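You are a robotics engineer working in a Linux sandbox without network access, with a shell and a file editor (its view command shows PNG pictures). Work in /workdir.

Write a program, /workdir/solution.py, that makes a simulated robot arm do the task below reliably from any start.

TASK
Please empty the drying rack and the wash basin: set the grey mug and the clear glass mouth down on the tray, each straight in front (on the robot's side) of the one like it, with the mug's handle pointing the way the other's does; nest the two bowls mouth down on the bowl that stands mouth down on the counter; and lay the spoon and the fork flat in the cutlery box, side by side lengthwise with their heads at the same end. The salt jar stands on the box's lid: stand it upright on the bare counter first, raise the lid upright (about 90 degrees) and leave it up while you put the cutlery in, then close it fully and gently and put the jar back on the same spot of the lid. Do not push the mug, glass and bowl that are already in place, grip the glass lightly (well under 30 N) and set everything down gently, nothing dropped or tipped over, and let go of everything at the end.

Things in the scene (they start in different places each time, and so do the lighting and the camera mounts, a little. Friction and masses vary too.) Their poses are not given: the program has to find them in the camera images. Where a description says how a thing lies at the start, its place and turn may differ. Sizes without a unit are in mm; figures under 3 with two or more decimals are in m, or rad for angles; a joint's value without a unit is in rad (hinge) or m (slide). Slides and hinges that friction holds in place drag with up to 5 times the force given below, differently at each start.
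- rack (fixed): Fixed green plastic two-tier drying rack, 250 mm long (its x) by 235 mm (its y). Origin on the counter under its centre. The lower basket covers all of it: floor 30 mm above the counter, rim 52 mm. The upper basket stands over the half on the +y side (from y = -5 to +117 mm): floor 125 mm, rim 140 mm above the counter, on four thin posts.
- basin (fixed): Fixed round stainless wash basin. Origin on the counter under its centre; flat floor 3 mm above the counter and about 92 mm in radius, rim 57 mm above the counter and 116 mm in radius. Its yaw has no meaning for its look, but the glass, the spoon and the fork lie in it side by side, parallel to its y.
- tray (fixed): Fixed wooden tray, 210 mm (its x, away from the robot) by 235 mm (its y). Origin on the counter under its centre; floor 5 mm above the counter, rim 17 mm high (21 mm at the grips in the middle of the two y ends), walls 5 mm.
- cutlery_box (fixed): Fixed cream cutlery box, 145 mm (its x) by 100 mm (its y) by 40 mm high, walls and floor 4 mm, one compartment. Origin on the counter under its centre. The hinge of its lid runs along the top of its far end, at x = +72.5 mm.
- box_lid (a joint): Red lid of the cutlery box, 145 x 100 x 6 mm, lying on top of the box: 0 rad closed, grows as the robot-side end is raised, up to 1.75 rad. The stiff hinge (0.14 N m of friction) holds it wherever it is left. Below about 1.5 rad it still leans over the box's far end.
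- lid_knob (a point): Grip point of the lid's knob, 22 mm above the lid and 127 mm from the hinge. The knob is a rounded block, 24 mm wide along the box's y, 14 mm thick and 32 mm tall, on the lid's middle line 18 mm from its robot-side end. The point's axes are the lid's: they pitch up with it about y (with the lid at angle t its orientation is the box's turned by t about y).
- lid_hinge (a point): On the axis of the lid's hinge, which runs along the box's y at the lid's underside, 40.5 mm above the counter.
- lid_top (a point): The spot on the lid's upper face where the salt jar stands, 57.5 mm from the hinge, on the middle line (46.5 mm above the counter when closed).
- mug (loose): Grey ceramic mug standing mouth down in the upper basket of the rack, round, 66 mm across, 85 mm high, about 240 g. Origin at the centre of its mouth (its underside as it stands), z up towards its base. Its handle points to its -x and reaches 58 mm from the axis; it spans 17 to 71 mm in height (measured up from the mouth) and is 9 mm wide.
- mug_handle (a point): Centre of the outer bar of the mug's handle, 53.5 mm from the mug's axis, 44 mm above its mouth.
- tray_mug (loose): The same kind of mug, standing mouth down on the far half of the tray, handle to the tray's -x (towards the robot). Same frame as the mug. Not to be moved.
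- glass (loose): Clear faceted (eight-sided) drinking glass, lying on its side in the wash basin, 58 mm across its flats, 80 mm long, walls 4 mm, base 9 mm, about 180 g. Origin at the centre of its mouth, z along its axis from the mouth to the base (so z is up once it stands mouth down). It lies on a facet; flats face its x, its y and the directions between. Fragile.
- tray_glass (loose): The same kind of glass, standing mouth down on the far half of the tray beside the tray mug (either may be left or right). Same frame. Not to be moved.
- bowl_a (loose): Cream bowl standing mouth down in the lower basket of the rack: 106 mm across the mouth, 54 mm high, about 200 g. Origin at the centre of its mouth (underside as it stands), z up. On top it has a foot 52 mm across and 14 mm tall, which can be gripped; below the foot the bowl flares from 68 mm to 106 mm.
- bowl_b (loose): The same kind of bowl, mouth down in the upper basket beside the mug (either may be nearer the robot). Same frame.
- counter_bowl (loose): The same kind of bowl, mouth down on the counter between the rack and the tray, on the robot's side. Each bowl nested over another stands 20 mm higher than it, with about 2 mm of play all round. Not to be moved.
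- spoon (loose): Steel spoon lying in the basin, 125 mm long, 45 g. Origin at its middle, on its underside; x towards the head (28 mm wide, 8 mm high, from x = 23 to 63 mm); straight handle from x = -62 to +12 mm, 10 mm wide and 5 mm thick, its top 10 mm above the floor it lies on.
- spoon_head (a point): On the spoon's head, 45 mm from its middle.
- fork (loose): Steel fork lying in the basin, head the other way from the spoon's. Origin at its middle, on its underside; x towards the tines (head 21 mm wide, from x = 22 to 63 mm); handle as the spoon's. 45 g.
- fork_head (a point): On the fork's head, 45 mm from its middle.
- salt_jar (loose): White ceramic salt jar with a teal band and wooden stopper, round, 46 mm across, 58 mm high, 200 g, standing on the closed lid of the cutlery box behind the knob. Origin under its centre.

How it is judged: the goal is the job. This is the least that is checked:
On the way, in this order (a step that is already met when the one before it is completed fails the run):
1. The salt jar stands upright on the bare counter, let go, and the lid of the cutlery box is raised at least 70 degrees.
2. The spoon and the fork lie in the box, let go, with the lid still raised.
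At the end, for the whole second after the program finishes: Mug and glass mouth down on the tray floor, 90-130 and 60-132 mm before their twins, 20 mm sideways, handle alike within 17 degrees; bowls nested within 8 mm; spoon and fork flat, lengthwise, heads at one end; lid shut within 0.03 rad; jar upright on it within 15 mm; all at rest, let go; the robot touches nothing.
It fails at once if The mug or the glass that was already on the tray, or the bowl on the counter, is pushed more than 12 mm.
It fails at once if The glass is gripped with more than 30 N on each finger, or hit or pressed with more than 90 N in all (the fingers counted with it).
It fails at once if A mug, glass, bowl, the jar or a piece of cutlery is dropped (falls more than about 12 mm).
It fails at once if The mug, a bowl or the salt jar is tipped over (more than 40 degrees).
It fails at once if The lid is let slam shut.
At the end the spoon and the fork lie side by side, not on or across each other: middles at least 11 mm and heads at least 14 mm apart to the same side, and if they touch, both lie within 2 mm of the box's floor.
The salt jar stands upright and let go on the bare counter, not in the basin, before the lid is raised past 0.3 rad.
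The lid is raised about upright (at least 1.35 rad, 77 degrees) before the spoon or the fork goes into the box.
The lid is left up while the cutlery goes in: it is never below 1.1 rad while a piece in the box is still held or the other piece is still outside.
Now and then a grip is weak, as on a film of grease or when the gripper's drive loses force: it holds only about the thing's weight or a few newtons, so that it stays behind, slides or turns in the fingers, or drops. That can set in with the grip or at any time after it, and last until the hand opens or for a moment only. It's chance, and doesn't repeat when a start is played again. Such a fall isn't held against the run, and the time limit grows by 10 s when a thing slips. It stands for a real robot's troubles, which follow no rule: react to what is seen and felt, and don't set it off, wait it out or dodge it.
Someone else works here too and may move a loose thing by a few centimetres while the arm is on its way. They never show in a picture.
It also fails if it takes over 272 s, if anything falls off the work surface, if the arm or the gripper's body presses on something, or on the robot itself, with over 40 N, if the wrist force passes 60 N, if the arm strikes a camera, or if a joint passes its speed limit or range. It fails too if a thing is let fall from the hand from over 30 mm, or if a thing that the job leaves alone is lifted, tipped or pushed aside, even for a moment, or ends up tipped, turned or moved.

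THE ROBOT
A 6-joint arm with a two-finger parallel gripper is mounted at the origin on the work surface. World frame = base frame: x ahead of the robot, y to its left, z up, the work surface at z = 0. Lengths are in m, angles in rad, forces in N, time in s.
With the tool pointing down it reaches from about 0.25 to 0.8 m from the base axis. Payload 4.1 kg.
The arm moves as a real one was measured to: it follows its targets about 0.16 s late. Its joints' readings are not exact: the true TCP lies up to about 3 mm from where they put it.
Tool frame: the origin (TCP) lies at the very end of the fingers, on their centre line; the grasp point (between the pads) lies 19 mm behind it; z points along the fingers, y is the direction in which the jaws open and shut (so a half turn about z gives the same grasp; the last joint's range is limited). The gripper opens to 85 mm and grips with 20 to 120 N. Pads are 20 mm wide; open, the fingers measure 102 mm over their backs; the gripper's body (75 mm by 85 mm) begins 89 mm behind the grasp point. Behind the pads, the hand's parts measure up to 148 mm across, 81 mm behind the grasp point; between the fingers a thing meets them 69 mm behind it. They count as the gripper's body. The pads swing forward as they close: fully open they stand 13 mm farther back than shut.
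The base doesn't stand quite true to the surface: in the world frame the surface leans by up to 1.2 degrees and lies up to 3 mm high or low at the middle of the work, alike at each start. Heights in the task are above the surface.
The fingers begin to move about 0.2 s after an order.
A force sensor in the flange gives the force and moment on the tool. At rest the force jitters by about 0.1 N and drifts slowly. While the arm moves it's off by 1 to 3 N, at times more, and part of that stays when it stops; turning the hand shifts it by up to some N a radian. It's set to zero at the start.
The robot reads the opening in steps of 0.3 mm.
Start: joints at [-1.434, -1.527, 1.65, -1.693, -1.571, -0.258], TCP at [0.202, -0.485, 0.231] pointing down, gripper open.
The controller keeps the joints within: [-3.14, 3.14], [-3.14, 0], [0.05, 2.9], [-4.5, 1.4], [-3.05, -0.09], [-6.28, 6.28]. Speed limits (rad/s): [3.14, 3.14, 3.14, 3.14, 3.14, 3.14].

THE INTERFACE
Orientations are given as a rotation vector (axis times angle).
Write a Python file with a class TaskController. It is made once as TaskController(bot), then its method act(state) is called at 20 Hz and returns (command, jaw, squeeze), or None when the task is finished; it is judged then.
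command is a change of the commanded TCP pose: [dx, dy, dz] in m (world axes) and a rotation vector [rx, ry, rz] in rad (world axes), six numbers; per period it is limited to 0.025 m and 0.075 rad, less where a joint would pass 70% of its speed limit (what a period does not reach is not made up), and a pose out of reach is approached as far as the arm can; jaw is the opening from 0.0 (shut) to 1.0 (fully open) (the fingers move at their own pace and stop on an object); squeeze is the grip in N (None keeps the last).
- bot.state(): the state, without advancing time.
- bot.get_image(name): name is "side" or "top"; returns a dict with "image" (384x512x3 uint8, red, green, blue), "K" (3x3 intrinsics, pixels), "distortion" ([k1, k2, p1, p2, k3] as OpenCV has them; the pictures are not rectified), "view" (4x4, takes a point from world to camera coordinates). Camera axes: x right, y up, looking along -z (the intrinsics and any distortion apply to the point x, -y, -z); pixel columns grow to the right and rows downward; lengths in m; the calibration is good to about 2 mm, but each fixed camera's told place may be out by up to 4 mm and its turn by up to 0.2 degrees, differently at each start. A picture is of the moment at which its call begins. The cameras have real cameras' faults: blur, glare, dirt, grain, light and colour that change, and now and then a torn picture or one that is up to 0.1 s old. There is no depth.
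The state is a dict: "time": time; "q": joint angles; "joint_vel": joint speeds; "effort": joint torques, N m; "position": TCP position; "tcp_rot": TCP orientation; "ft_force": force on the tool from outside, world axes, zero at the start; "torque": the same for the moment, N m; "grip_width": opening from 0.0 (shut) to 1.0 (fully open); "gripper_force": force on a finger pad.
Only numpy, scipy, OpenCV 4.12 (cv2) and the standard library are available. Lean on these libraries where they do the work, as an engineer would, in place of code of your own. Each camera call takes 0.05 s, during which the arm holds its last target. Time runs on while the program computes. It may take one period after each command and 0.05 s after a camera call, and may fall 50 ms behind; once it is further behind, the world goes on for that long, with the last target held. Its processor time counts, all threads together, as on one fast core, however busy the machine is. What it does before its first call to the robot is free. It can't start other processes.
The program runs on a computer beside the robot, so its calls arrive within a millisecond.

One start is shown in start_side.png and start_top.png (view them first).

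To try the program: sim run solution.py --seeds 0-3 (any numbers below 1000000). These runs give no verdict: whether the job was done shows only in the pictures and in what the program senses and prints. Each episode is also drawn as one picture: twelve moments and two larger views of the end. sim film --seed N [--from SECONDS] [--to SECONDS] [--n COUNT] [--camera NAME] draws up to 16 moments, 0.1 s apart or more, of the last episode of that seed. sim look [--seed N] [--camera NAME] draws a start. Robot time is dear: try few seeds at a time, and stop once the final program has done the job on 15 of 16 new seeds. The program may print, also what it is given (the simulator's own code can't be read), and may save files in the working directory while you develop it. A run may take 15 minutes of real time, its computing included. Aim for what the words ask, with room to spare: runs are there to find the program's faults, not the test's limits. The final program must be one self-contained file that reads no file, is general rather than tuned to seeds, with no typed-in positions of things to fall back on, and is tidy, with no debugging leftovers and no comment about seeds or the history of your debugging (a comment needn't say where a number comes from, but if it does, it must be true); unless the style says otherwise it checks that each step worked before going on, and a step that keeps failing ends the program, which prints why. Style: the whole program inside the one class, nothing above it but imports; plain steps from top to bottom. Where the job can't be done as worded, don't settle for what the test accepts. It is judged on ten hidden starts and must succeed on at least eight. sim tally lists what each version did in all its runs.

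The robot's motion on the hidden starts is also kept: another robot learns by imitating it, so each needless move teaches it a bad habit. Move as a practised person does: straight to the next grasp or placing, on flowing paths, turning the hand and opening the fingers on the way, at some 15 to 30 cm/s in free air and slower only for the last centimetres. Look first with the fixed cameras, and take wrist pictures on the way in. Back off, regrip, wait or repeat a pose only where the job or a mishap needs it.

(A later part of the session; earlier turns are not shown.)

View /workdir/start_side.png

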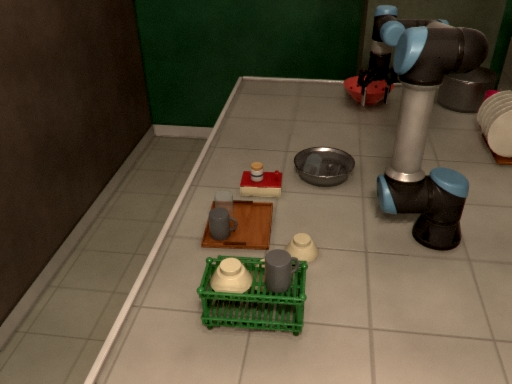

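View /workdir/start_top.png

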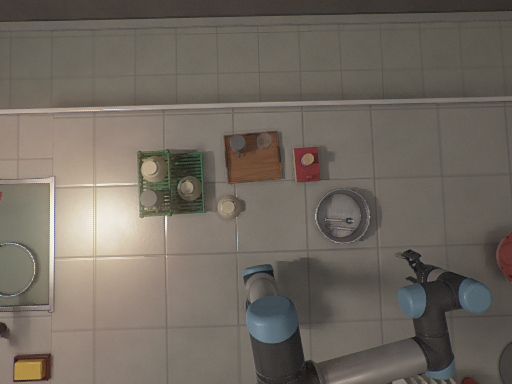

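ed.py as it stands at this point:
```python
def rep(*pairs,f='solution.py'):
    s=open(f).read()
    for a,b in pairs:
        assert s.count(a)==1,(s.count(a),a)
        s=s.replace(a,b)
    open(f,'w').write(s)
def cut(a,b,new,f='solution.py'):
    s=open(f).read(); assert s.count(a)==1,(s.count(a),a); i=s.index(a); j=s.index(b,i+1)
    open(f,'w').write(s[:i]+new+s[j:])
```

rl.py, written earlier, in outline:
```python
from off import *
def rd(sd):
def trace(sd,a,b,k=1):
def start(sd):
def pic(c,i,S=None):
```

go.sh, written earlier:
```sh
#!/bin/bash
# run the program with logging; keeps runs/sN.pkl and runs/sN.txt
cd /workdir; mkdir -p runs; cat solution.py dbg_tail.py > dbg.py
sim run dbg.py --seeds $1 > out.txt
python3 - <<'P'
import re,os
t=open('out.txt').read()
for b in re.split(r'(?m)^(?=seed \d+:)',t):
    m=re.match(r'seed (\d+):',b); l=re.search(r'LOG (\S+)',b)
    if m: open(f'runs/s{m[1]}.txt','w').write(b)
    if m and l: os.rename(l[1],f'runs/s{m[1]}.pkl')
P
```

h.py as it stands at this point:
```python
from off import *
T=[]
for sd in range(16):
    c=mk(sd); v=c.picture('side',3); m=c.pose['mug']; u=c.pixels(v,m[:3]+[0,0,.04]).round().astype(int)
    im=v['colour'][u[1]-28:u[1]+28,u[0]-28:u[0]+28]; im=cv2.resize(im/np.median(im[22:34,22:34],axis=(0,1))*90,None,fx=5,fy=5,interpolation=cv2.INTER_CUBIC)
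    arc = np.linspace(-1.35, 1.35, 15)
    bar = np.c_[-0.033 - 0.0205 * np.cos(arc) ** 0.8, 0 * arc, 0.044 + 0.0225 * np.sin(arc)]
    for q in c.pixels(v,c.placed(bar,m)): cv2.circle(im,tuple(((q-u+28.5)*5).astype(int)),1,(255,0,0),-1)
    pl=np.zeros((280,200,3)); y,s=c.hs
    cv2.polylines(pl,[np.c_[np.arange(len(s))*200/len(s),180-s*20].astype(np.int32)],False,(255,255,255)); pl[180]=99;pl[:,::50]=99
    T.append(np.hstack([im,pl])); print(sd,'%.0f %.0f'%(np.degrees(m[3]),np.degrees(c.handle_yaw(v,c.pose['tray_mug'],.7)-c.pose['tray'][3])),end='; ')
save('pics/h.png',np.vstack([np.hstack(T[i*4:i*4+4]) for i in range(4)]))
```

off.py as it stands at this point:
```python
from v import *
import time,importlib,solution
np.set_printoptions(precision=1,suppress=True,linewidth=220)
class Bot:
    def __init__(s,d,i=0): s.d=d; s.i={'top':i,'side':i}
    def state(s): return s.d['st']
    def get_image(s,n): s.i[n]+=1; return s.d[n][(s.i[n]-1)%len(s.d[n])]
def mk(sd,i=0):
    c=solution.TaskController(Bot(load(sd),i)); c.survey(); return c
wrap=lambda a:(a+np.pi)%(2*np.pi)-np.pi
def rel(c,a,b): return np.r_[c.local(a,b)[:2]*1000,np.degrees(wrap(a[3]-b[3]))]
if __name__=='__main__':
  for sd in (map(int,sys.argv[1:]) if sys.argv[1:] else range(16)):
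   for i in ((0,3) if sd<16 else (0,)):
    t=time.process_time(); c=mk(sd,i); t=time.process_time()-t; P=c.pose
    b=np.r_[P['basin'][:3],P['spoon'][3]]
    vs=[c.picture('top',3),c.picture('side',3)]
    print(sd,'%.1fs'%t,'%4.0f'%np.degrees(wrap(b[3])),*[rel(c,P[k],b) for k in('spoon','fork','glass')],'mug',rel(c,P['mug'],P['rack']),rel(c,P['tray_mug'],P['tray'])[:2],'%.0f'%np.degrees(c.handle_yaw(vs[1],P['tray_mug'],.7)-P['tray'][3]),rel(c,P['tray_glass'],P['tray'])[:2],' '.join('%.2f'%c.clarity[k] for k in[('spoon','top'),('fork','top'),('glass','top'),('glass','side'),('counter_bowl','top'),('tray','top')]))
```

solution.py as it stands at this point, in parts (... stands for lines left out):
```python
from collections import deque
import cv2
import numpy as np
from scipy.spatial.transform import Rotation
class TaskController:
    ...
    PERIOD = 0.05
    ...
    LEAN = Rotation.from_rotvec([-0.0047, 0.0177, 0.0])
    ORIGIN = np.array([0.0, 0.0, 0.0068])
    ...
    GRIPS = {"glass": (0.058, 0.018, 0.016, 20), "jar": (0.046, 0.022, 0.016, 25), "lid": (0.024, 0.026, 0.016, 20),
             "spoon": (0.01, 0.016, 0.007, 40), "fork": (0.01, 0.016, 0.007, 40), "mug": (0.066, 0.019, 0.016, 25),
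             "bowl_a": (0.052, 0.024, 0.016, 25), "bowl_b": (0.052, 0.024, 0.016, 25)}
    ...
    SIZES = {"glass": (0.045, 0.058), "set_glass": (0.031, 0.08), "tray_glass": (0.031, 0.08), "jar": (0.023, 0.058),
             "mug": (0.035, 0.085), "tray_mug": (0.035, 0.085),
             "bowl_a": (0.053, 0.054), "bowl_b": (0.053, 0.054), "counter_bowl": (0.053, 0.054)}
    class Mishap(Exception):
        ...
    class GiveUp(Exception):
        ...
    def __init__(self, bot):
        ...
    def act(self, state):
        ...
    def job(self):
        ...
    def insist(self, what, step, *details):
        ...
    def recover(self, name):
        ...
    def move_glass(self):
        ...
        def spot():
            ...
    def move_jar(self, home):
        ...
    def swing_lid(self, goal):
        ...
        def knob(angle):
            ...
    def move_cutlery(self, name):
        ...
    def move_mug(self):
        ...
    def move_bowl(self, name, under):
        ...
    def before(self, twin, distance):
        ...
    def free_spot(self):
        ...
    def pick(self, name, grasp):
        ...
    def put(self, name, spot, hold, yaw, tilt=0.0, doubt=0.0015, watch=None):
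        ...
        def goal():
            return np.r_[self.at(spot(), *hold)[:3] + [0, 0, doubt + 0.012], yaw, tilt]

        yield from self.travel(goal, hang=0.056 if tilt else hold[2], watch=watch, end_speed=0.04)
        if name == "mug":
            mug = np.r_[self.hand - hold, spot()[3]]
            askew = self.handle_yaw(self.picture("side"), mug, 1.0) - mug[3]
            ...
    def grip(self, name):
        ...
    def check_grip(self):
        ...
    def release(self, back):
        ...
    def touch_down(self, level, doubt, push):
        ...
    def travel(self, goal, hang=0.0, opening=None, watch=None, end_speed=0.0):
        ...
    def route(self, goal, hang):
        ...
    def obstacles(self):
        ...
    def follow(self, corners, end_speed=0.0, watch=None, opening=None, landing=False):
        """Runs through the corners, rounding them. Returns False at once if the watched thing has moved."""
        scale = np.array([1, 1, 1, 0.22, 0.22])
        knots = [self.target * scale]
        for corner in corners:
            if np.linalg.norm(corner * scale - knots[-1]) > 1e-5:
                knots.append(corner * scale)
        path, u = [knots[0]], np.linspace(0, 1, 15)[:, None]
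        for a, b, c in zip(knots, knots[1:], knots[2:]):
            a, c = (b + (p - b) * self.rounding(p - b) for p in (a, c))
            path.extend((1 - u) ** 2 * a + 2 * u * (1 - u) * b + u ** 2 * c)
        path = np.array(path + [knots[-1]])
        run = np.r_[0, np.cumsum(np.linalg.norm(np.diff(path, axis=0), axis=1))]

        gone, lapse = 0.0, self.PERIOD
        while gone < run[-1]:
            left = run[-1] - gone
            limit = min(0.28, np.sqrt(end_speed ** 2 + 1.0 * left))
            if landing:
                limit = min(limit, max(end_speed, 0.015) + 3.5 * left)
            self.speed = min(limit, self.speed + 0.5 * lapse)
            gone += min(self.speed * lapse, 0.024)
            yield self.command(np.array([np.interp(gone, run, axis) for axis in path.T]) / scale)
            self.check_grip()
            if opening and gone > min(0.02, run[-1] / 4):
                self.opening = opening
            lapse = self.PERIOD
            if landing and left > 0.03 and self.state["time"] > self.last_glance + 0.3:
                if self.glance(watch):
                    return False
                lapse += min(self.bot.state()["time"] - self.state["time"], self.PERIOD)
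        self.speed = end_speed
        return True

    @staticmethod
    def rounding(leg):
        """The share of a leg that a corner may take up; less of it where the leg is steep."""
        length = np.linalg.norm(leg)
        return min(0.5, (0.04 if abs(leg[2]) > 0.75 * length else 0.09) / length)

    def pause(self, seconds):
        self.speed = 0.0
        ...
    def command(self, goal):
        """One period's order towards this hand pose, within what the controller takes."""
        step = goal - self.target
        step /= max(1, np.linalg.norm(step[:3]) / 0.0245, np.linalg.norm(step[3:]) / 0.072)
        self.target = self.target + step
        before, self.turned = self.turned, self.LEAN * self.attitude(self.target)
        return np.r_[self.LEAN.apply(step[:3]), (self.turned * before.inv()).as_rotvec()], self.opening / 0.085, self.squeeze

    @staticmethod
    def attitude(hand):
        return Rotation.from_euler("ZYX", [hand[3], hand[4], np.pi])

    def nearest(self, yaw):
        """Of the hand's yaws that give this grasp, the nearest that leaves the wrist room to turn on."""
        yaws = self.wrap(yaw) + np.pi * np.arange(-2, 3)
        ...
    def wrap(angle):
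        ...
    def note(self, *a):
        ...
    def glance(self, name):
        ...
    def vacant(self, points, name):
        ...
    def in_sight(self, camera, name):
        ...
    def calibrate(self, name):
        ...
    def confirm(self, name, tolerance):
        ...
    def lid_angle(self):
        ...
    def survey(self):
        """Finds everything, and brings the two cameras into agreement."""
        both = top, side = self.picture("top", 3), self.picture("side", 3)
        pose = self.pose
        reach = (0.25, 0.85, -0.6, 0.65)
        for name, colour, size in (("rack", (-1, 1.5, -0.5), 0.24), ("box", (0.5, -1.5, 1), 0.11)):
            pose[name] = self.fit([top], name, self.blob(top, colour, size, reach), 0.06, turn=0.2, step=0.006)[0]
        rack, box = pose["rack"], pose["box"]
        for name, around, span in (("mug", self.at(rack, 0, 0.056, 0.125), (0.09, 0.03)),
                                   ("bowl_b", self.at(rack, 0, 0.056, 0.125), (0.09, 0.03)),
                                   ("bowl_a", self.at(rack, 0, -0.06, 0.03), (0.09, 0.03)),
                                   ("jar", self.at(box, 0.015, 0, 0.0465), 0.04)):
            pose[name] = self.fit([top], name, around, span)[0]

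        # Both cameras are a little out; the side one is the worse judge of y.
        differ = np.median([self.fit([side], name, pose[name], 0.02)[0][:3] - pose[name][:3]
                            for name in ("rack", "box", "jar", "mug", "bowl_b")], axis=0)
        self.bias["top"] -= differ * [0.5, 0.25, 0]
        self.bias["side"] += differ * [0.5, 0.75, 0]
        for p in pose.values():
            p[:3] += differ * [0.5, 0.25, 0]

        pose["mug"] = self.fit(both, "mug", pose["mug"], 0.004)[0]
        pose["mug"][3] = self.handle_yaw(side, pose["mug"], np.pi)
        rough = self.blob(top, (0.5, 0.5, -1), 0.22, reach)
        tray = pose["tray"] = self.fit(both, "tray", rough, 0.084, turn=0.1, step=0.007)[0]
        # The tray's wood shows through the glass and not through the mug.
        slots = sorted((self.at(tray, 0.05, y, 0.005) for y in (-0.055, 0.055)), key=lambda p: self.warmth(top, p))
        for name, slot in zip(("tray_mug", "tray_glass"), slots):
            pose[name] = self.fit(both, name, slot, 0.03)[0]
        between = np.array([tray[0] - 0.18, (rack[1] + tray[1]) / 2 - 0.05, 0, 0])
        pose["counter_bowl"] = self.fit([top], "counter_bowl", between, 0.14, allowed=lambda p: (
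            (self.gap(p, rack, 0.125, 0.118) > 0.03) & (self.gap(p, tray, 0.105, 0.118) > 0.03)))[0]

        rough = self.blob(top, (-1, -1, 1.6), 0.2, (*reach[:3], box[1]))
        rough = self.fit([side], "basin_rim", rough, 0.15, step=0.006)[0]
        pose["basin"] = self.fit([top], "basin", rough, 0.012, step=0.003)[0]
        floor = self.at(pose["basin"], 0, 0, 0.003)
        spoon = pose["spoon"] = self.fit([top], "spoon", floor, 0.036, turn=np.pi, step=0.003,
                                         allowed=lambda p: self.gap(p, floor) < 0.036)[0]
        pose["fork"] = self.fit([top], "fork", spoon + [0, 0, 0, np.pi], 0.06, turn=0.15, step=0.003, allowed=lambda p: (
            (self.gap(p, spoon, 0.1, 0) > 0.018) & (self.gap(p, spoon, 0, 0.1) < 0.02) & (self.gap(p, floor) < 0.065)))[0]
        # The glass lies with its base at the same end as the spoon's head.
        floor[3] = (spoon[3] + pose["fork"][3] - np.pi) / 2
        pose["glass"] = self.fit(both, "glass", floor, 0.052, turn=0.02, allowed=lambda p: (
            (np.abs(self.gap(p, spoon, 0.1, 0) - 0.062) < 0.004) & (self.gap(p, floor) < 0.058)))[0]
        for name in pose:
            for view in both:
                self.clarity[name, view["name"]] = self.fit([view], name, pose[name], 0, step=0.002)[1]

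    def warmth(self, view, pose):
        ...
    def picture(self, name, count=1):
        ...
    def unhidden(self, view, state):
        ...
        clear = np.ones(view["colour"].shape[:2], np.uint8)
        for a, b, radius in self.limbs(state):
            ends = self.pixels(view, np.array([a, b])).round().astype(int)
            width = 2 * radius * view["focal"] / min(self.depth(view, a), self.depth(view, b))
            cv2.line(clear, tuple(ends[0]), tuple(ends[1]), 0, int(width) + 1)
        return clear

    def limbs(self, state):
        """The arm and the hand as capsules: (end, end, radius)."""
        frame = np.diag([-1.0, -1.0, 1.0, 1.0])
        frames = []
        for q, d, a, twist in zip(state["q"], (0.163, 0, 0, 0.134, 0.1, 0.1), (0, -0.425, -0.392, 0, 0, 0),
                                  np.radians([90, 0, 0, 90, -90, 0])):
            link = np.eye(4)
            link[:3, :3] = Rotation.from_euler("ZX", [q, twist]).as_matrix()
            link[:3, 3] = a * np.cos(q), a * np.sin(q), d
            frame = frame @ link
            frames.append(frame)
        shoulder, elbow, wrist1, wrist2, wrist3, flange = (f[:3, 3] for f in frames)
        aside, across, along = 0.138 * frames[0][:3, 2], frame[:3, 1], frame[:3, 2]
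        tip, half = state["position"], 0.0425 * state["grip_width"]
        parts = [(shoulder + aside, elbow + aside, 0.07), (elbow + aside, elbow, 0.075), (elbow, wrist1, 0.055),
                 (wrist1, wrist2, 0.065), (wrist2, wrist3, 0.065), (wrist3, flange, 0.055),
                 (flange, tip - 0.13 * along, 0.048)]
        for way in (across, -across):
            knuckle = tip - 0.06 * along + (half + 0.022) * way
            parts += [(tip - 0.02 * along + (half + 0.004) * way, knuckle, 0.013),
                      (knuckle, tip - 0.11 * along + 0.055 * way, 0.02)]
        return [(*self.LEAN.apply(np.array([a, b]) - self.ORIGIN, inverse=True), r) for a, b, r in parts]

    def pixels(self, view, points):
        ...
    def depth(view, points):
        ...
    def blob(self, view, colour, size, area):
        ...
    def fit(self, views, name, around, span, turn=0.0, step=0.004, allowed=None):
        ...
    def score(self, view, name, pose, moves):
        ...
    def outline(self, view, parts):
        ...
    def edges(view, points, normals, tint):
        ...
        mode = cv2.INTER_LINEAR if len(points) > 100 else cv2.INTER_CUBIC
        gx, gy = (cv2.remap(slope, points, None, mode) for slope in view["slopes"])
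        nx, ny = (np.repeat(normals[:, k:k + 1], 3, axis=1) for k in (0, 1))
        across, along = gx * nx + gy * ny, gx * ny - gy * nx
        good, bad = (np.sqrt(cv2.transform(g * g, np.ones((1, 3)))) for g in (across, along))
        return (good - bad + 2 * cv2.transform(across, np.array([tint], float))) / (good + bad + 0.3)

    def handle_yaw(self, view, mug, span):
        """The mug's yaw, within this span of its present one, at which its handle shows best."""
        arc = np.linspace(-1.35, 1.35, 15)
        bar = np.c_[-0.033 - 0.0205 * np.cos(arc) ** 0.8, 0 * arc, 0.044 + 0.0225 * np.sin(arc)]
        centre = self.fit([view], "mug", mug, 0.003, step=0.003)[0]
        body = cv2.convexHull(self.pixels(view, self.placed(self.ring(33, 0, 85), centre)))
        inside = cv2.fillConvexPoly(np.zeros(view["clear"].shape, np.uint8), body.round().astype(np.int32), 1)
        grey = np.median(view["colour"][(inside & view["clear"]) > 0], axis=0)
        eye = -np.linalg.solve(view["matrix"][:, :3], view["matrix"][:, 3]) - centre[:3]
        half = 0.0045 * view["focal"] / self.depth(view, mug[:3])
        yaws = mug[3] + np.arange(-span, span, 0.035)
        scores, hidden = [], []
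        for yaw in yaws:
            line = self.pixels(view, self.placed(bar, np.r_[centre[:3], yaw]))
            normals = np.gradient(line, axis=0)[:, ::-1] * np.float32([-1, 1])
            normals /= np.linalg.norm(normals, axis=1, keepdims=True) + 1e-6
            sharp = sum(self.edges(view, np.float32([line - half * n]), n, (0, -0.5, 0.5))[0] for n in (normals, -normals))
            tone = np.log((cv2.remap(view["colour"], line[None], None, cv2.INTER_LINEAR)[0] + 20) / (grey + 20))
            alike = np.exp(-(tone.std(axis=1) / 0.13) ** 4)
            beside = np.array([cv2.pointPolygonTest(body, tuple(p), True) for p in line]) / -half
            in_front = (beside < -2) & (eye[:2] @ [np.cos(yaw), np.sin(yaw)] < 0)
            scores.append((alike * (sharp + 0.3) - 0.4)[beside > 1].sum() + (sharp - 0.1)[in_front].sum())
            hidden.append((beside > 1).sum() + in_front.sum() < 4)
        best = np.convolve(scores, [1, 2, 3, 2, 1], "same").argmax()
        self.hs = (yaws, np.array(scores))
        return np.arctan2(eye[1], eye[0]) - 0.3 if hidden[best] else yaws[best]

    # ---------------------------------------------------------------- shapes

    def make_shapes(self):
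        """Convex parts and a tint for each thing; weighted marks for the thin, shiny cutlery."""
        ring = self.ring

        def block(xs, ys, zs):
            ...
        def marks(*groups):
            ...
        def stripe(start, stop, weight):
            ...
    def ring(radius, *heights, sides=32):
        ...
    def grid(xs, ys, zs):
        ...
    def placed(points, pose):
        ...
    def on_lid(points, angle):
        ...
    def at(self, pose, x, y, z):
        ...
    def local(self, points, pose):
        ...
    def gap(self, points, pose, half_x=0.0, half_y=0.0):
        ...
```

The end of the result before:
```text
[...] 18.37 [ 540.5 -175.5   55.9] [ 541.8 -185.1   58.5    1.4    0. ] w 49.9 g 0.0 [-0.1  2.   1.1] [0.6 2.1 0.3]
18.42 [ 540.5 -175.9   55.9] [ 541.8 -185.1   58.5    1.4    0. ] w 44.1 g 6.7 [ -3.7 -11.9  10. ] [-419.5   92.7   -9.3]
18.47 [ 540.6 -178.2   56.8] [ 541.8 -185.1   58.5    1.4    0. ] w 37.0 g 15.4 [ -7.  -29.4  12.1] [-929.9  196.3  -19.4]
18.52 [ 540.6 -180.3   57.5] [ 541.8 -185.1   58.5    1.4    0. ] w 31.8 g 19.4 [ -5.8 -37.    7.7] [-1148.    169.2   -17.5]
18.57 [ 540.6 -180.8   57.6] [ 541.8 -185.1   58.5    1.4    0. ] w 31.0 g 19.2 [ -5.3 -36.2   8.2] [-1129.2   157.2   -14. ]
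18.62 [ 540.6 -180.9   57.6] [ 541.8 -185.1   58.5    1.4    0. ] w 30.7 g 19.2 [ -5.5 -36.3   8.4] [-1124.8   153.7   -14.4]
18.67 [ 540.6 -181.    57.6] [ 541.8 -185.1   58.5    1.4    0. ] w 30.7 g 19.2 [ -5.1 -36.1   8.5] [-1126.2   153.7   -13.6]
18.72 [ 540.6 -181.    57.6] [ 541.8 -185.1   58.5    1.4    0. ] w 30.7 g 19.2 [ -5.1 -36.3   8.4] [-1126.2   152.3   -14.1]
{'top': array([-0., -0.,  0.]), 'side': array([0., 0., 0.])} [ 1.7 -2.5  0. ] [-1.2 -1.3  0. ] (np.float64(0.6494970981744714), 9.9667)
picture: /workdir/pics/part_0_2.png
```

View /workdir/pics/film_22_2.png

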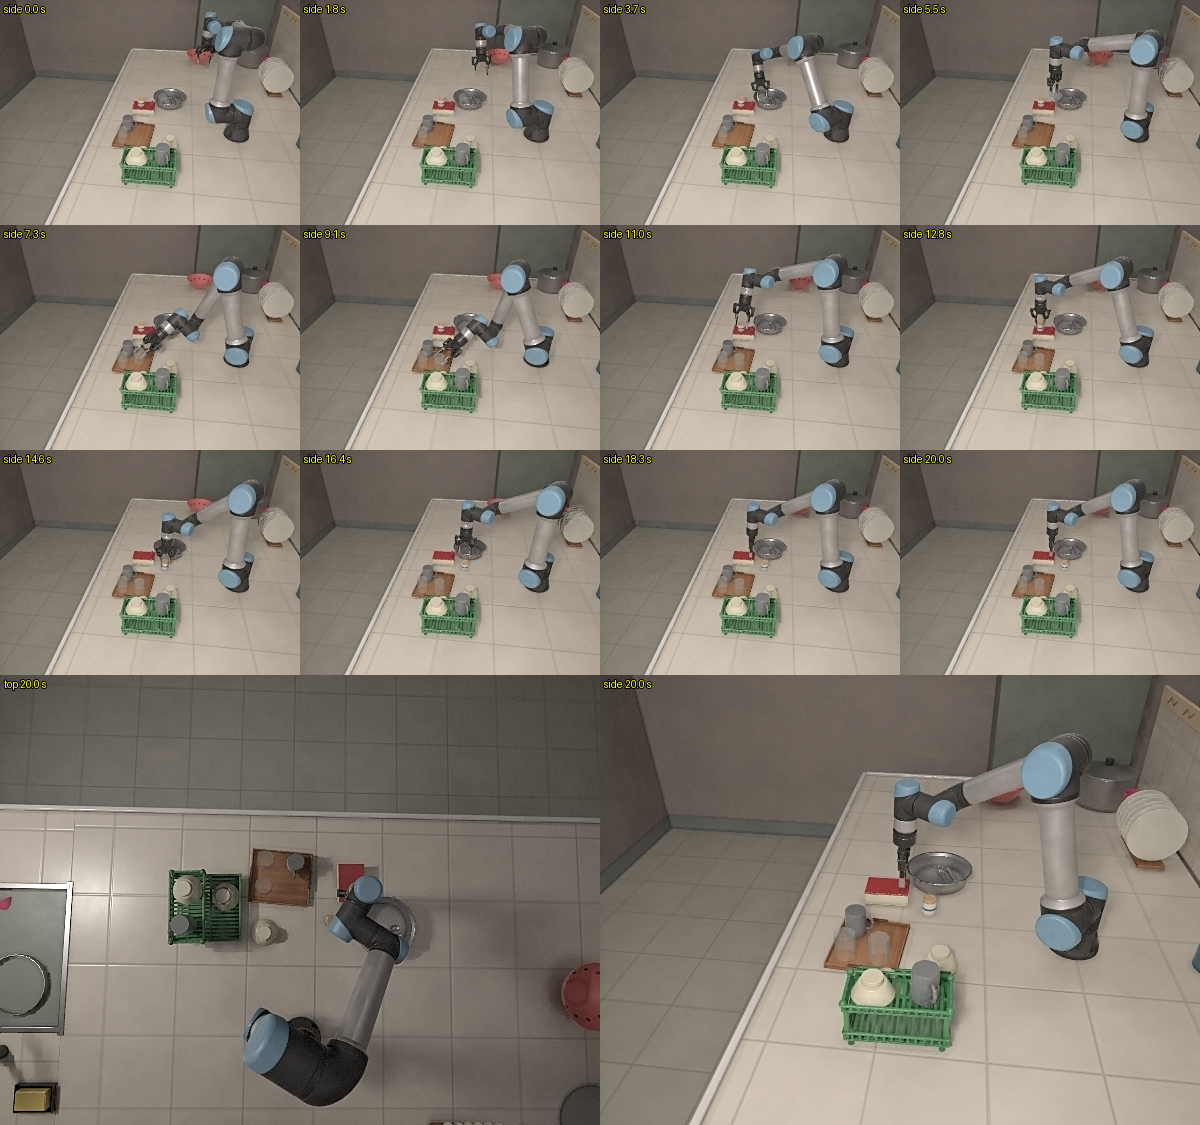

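```bash
cd /workdir; python3 - <<'E'
from ed import *
cut("    def limbs(","        shoulder, elbow, wrist1",'''    @staticmethod
    def joint_frames(angles):
        """The frames of the base and of the six links, in the robot's frame."""
        frames = [np.diag([-1.0, -1.0, 1.0, 1.0])]
        for q, d, a, twist in zip(angles, (0.163, 0, 0, 0.134, 0.1, 0.1), (0, -0.425, -0.392, 0, 0, 0),
                                  np.radians([90, 0, 0, 90, -90, 0])):
            link = np.eye(4)
            link[:3, :3] = Rotation.from_euler("ZX", [q, twist]).as_matrix()
            link[:3, 3] = a * np.cos(q), a * np.sin(q), d
            frames.append(frames[-1] @ link)
        return np.array(frames)

    def limbs(self, state):
        """The arm and the hand as capsules: (end, end, radius)."""
        frames = self.joint_frames(state["q"])
''')
rep(("(f[:3, 3] for f in frames)","frames[1:, :3, 3]"),("0.138 * frames[0][:3, 2], frame[:3, 1], frame[:3, 2]","0.138 * frames[1, :3, 2], frames[6, :3, 1], frames[6, :3, 2]"),
('''        """One period's order towards this hand pose, within what the controller takes."""
        step = goal - self.target
        step /= max(1, np.linalg.norm(step[:3]) / 0.0245, np.linalg.norm(step[3:]) / 0.072)
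''','''        """One period's order towards this hand pose."""
        step = (goal - self.target) * self.reachable(goal)
'''),
('''    @staticmethod
    def attitude''','''    def reachable(self, goal):
        """The share of the way to this hand pose that the controller takes in one period without cutting it short."""
        move = goal[:3] - self.target[:3]
        turn = (self.attitude(goal) * self.attitude(self.target).inv()).as_rotvec()
        frames = self.joint_frames(self.state["q"] + 0.17 * self.state["joint_vel"])
        axes, tip = frames[:6, :3, 2], frames[6, :3] @ [0, 0, 0.209, 1]
        jacobian = np.c_[np.cross(axes, tip - frames[:6, :3, 3]), axes].T
        joints = np.abs(np.linalg.solve(jacobian, np.r_[move, turn])).max()
        return 1 / max(1, np.linalg.norm(move) / 0.0245, np.linalg.norm(turn) / 0.073, joints / 0.095)

    @staticmethod
    def attitude'''),
('''        gone, lapse = 0.0''','''        def point(distance):
            return np.array([np.interp(distance, run, axis) for axis in path.T]) / scale

        gone, lapse = 0.0'''),
('''            gone += min(self.speed * lapse, 0.024)
            yield self.command(np.array([np.interp(gone, run, axis) for axis in path.T]) / scale)
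''','''            gone += self.speed * lapse * self.reachable(point(gone + self.speed * lapse))
            yield self.command(point(gone))
'''))
cut("    def handle_yaw(","    # ---------------------------------------------------------------- shapes",'''    def handle_yaw(self, view, mug, span, tint):
        """The mug's yaw, within this span of its present one, at which the handle stands out best, and how well."""
        arc = np.linspace(-1.1, 1.2, 15)
        bar = np.c_[-0.033 - 0.0205 * np.cos(arc) ** 0.8, 0 * arc, 0.044 + 0.0235 * np.sin(arc)]
        centre = self.fit([view], "mug", mug, 0.003, step=0.003)[0]
        body = cv2.convexHull(self.pixels(view, self.placed(self.ring(33, 0, 85), centre)))
        tone = cv2.transform(cv2.log(view["colour"] + 20), np.array([tint], float))
        aside = 0.0075 * view["focal"] / self.depth(view, mug[:3])
        yaws = mug[3] + np.arange(-span, span, 0.035)
        scores = []
        for yaw in yaws:
            line = self.pixels(view, self.placed(bar, np.r_[centre[:3], yaw]))
            normals = np.gradient(line, axis=0)[:, ::-1] * [-1, 1]
            normals *= aside / np.linalg.norm(normals, axis=1, keepdims=True)
            left, on, right = cv2.remap(tone, np.float32([line - normals, line, line + normals]), None, cv2.INTER_LINEAR)
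            ridge = np.tanh(4 * (on - (left + right) / 2 - 0.3 * np.abs(left - right)))
            shown = [np.sin(yaw) < 0 or cv2.pointPolygonTest(body, tuple(p), True) < -1 for p in line]
            scores.append(np.mean(ridge * shown))
        scores = np.convolve(scores, [0.25, 0.5, 0.25], "same")
        self.hs = (yaws, scores * 8)
        return yaws[scores.argmax()], scores.max()

''')
rep(('pose["mug"][3] = self.handle_yaw(side, pose["mug"], np.pi)','''yaw, score = self.handle_yaw(side, pose["mug"], np.pi, (1, -1.2, 0.7))
        self.note("handle", np.degrees(yaw), score)
        # A handle that does not show is behind the mug.
        pose["mug"][3] = yaw if score > 0.3 else 1.25'''),
('mug, 1.0) - mug[3]','mug, 1.0, (-1, 0.3, 0.5))[0] - mug[3]'))
s=open('h.py').read().replace("print(sd,'%.0f %.0f'%(np.degrees(m[3]),np.degrees(c.handle_yaw(v,c.pose['tray_mug'],.7)-c.pose['tray'][3])),end='; ')","r=c.handle_yaw(v,c.pose['tray_mug'],.7,(-1,.3,.5)); print(sd,'%.0f %.2f | %.0f %.2f'%(np.degrees(m[3]),s.max()/8,np.degrees(r[0]-c.pose['tray'][3]),r[1]))")
open('h.py','w').write(s)
rep((",'%.0f'%np.degrees(c.handle_yaw(vs[1],P['tray_mug'],.7)-P['tray'][3])",""),f='off.py')
E
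python3 h.py; python3 -c "
from rl import *
from scipy.spatial.transform import Rotation as R
np.set_printoptions(precision=3)
s=rd(2)[1][150];f=solution.TaskController.joint_frames(s['q'])[6];print(f[:3]@[0,0,.209,1],s['position']);print(f[:3,:3].T@R.from_rotvec(s['tcp_rot']).as_matrix())"
```

View /workdir/pics/h.png

```text
0 24 0.61 | -2 0.78
1 -51 0.78 | 2 0.46
2 -29 0.92 | -2 0.45
3 -62 0.64 | 2 0.43
4 -79 0.56 | 4 0.79
5 72 0.27 | -4 0.72
6 -48 0.64 | 0 0.82
7 23 0.64 | 2 0.76
8 21 0.85 | 0 0.60
9 72 0.22 | -12 0.17
10 -22 0.97 | 8 0.57
11 -21 0.98 | -2 0.82
12 -153 0.32 | -2 0.57
13 -19 0.72 | -24 0.05
14 -46 0.71 | 0 0.35
15 -43 0.85 | 4 0.87
[0.582 0.158 0.045] [0.581 0.158 0.046]
[[ 0.  1. -0.]
 [-1.  0.  0.]
 [-0.  0.  1.]]
```

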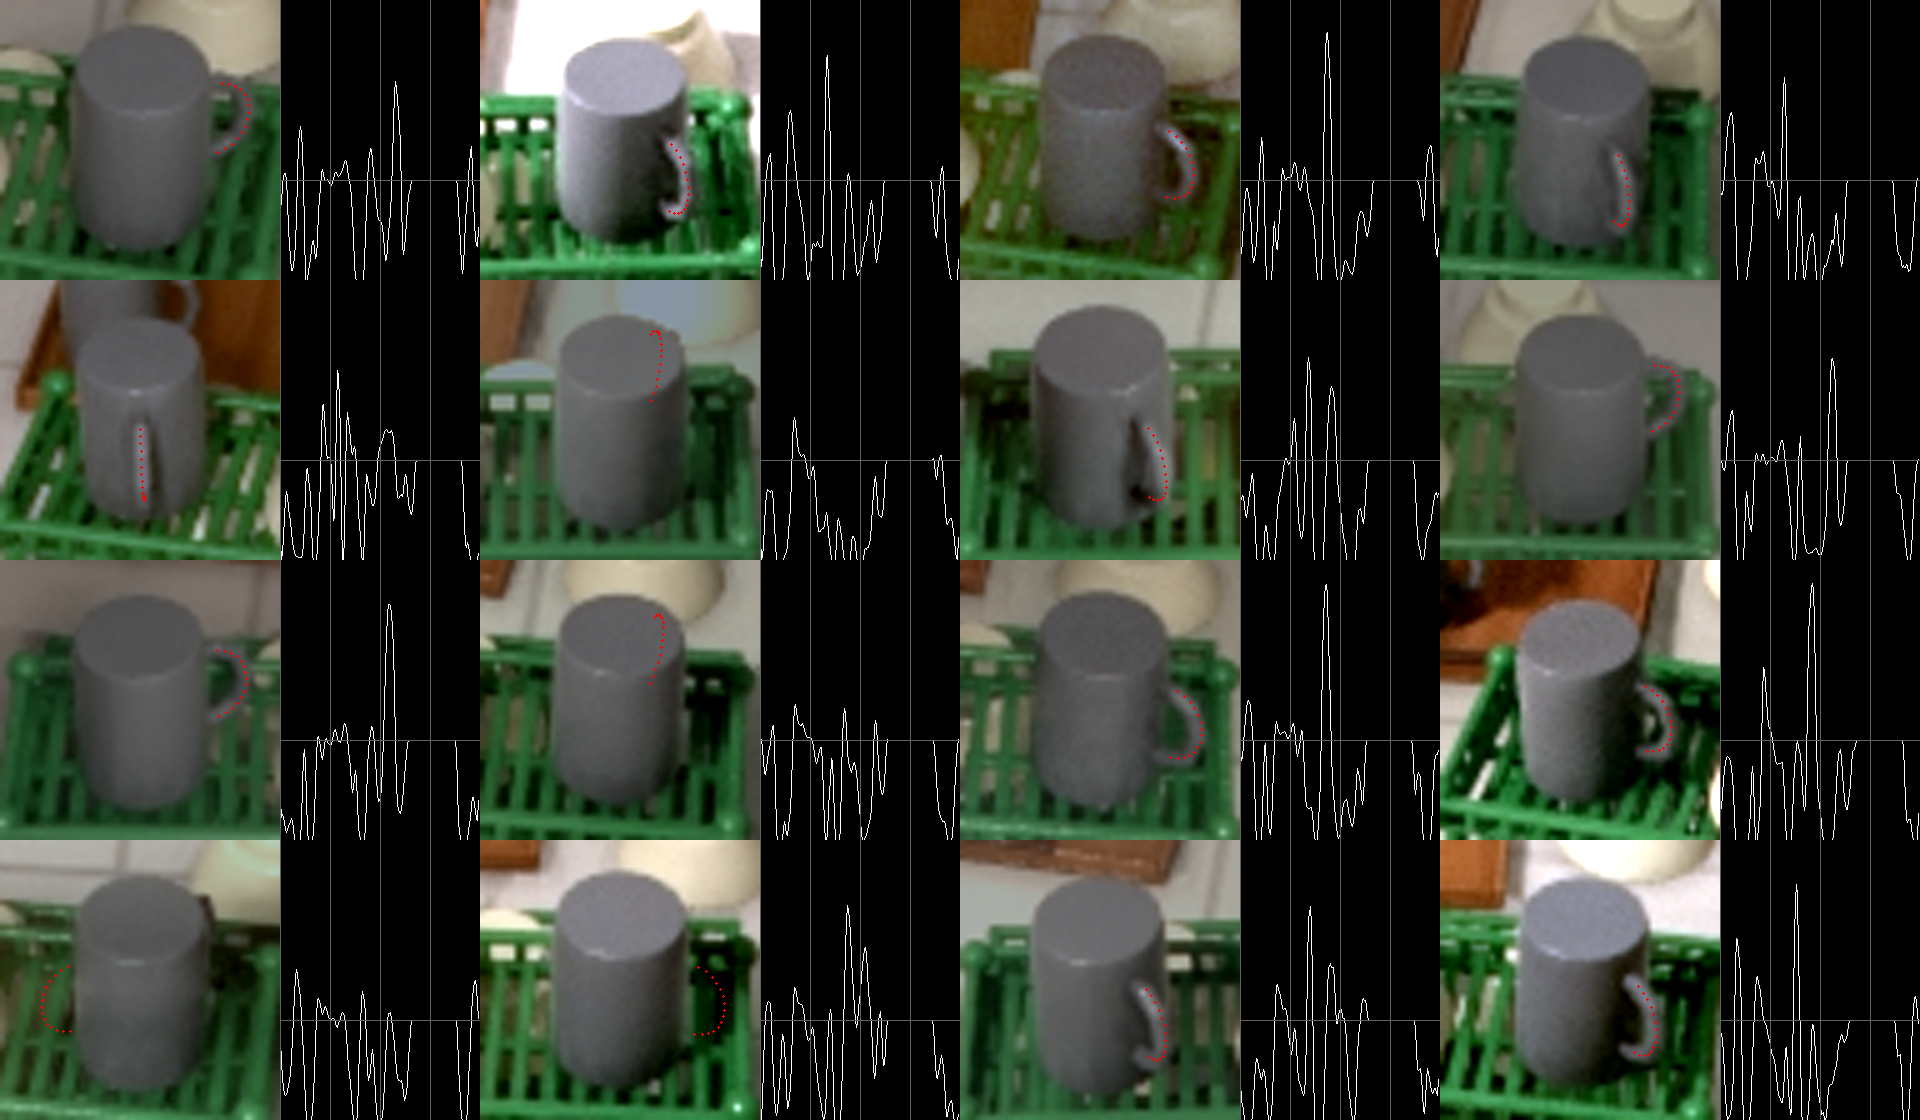

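```bash
cd /workdir; python3 - <<'E'
from ed import *
rep(("frames[6, :3, 1], frames","frames[6, :3, 0], frames"),
('''        aside = 0.0075''','''        grey = np.median(cv2.getRectSubPix(tone, (15, 15), tuple(body.mean(axis=(0, 1)))))
        aside = 0.0075'''),
("ridge = np.tanh(4 * (on - (left + right) / 2 - 0.3 * np.abs(left - right)))","ridge = np.tanh(4 * np.minimum(on - (left + right) / 2 - 0.3 * np.abs(left - right), on - grey + 0.35))"),
('pose["mug"], np.pi, (1','pose["mug"], 1.9, (1'),("score > 0.3 else","score > 0.33 else"))
E
python3 h.py; ./go.sh 2-3; grep -v glance out.txt
```

```text
0 24 0.39 | -2 0.66
1 -52 0.76 | 2 0.29
2 -30 0.77 | -2 0.42
3 -61 0.62 | 2 0.38
4 -78 0.59 | 4 0.71
5 72 0.04 | -4 0.72
6 -47 0.59 | 0 0.67
7 24 0.46 | 2 0.73
8 22 0.69 | 0 0.60
9 72 0.10 | -12 0.17
10 -23 0.55 | 8 0.57
11 -22 0.83 | -2 0.75
12 72 0.08 | -2 0.57
13 72 0.10 | -24 0.05
14 -47 0.67 | 0 0.35
15 -44 0.68 | 2 0.65
seed 2: ran (76.35 s, 0.4 s of it while the program computed)
  peaks (forces smoothed over 0.04 s; joint_speed as a share of its limit): {'wrist_N': 20.54, 'joint_speed': 0.56}
  printed:
    LOG runs/18218241227.pkl
    0.0 handle -60.59 0.63
    3.6 glass grip 56.76 22.75 [ 0.6 -0.   4. ]
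    8.8 glass touched True 4.12 [-0.7 -1.   5.3]
    9.5 confirm set_glass [ 6.2 -2.3] 0.55 0.92
    9.6 calib set_glass [ 6.5 -0.3] [-0.6  0.8  0. ] -3.93 0.71
    12.8 jar grip 44.14 25.84 [-0.1 -0.2  3.1]
    15.3 jar touched True 0.63 [-1.   1.4  9.5]
    16.1 confirm jar [ 7.2 -4.3] 0.22 0.92
    18.9 lid grip 22.36 23.47 [-0.8 -8.9  2.1]
    22.6 lid 1.54 0.82
    22.8 calib jar [ 3.  -1.5] [-1. -0.  0.] -2.96 0.21
    26.0 spoon grip 6.02 42.62 [0.1 0.4 3.2]
    29.4 spoon touched True -0.01 [-2.2  0.8  7.1]
    32.9 fork grip 6.02 42.54 [0.1 1.  3.8]
    36.6 fork touched True -0.04 [-1.7 -0.5  7.5]
    41.7 lid grip 22.36 23.56 [ 0.1 -4.9  1.7]
    47.0 lid 0.00 1.09
    49.9 jar grip 44.14 24.83 [-1.2  0.7  7.1]
    52.5 jar touched True 0.75 [-0.7  0.4  5.8]
    53.2 confirm jar [3.8 4. ] 0.48 0.94
    54.4 calib jar [4.5 1.3] [1. 0. 0.] 4.53 0.71
    57.1 mug grip 64.21 28.73 [ 0.5 -0.5  4.4]
    59.8 askew -3.15
    60.8 mug touched True 0.82 [-0.3 -0.   6.8]
    61.5 confirm mug [1.8 2.3] 0.21 0.78
    63.3 calib mug [3.2 0.3] [0.1 1.  0. ] 0.49 0.48
    64.4 bowl_a grip 49.30 26.64 [ 0.4 -0.6  5. ]
    67.1 bowl_a touched True 0.66 [-1.8  1.1  8.7]
    67.8 confirm bowl_a [ 1.2 -1.8] 0.27 0.91
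    70.6 bowl_b grip 49.30 27.12 [-0.1  0.   4.2]
    74.0 bowl_b touched True 0.73 [-2.1  0.  10.1]
    74.7 confirm bowl_b [ 0.8 18.2] 0.21 0.91
    Done.
seed 3: ran (5.27 s, 0.37 s of it while the program computed)
  peaks (forces smoothed over 0.04 s; joint_speed as a share of its limit): {'wrist_N': 4.49, 'joint_speed': 0.21}
  printed:
    LOG runs/18218246871.pkl
    0.0 handle -78.35 0.59
    3.5 glass grip 56.76 23.12 [-1.3 -1.3  0.6]
    4.0 s, trying to set the glass on the tray: ('it is not in the fingers', 'glass').
    Stopped: todo.
seed 2 drawn, picture: /workdir/pics/film_24_2.png
seed 3 drawn, picture: /workdir/pics/film_24_3.png
2 run
```

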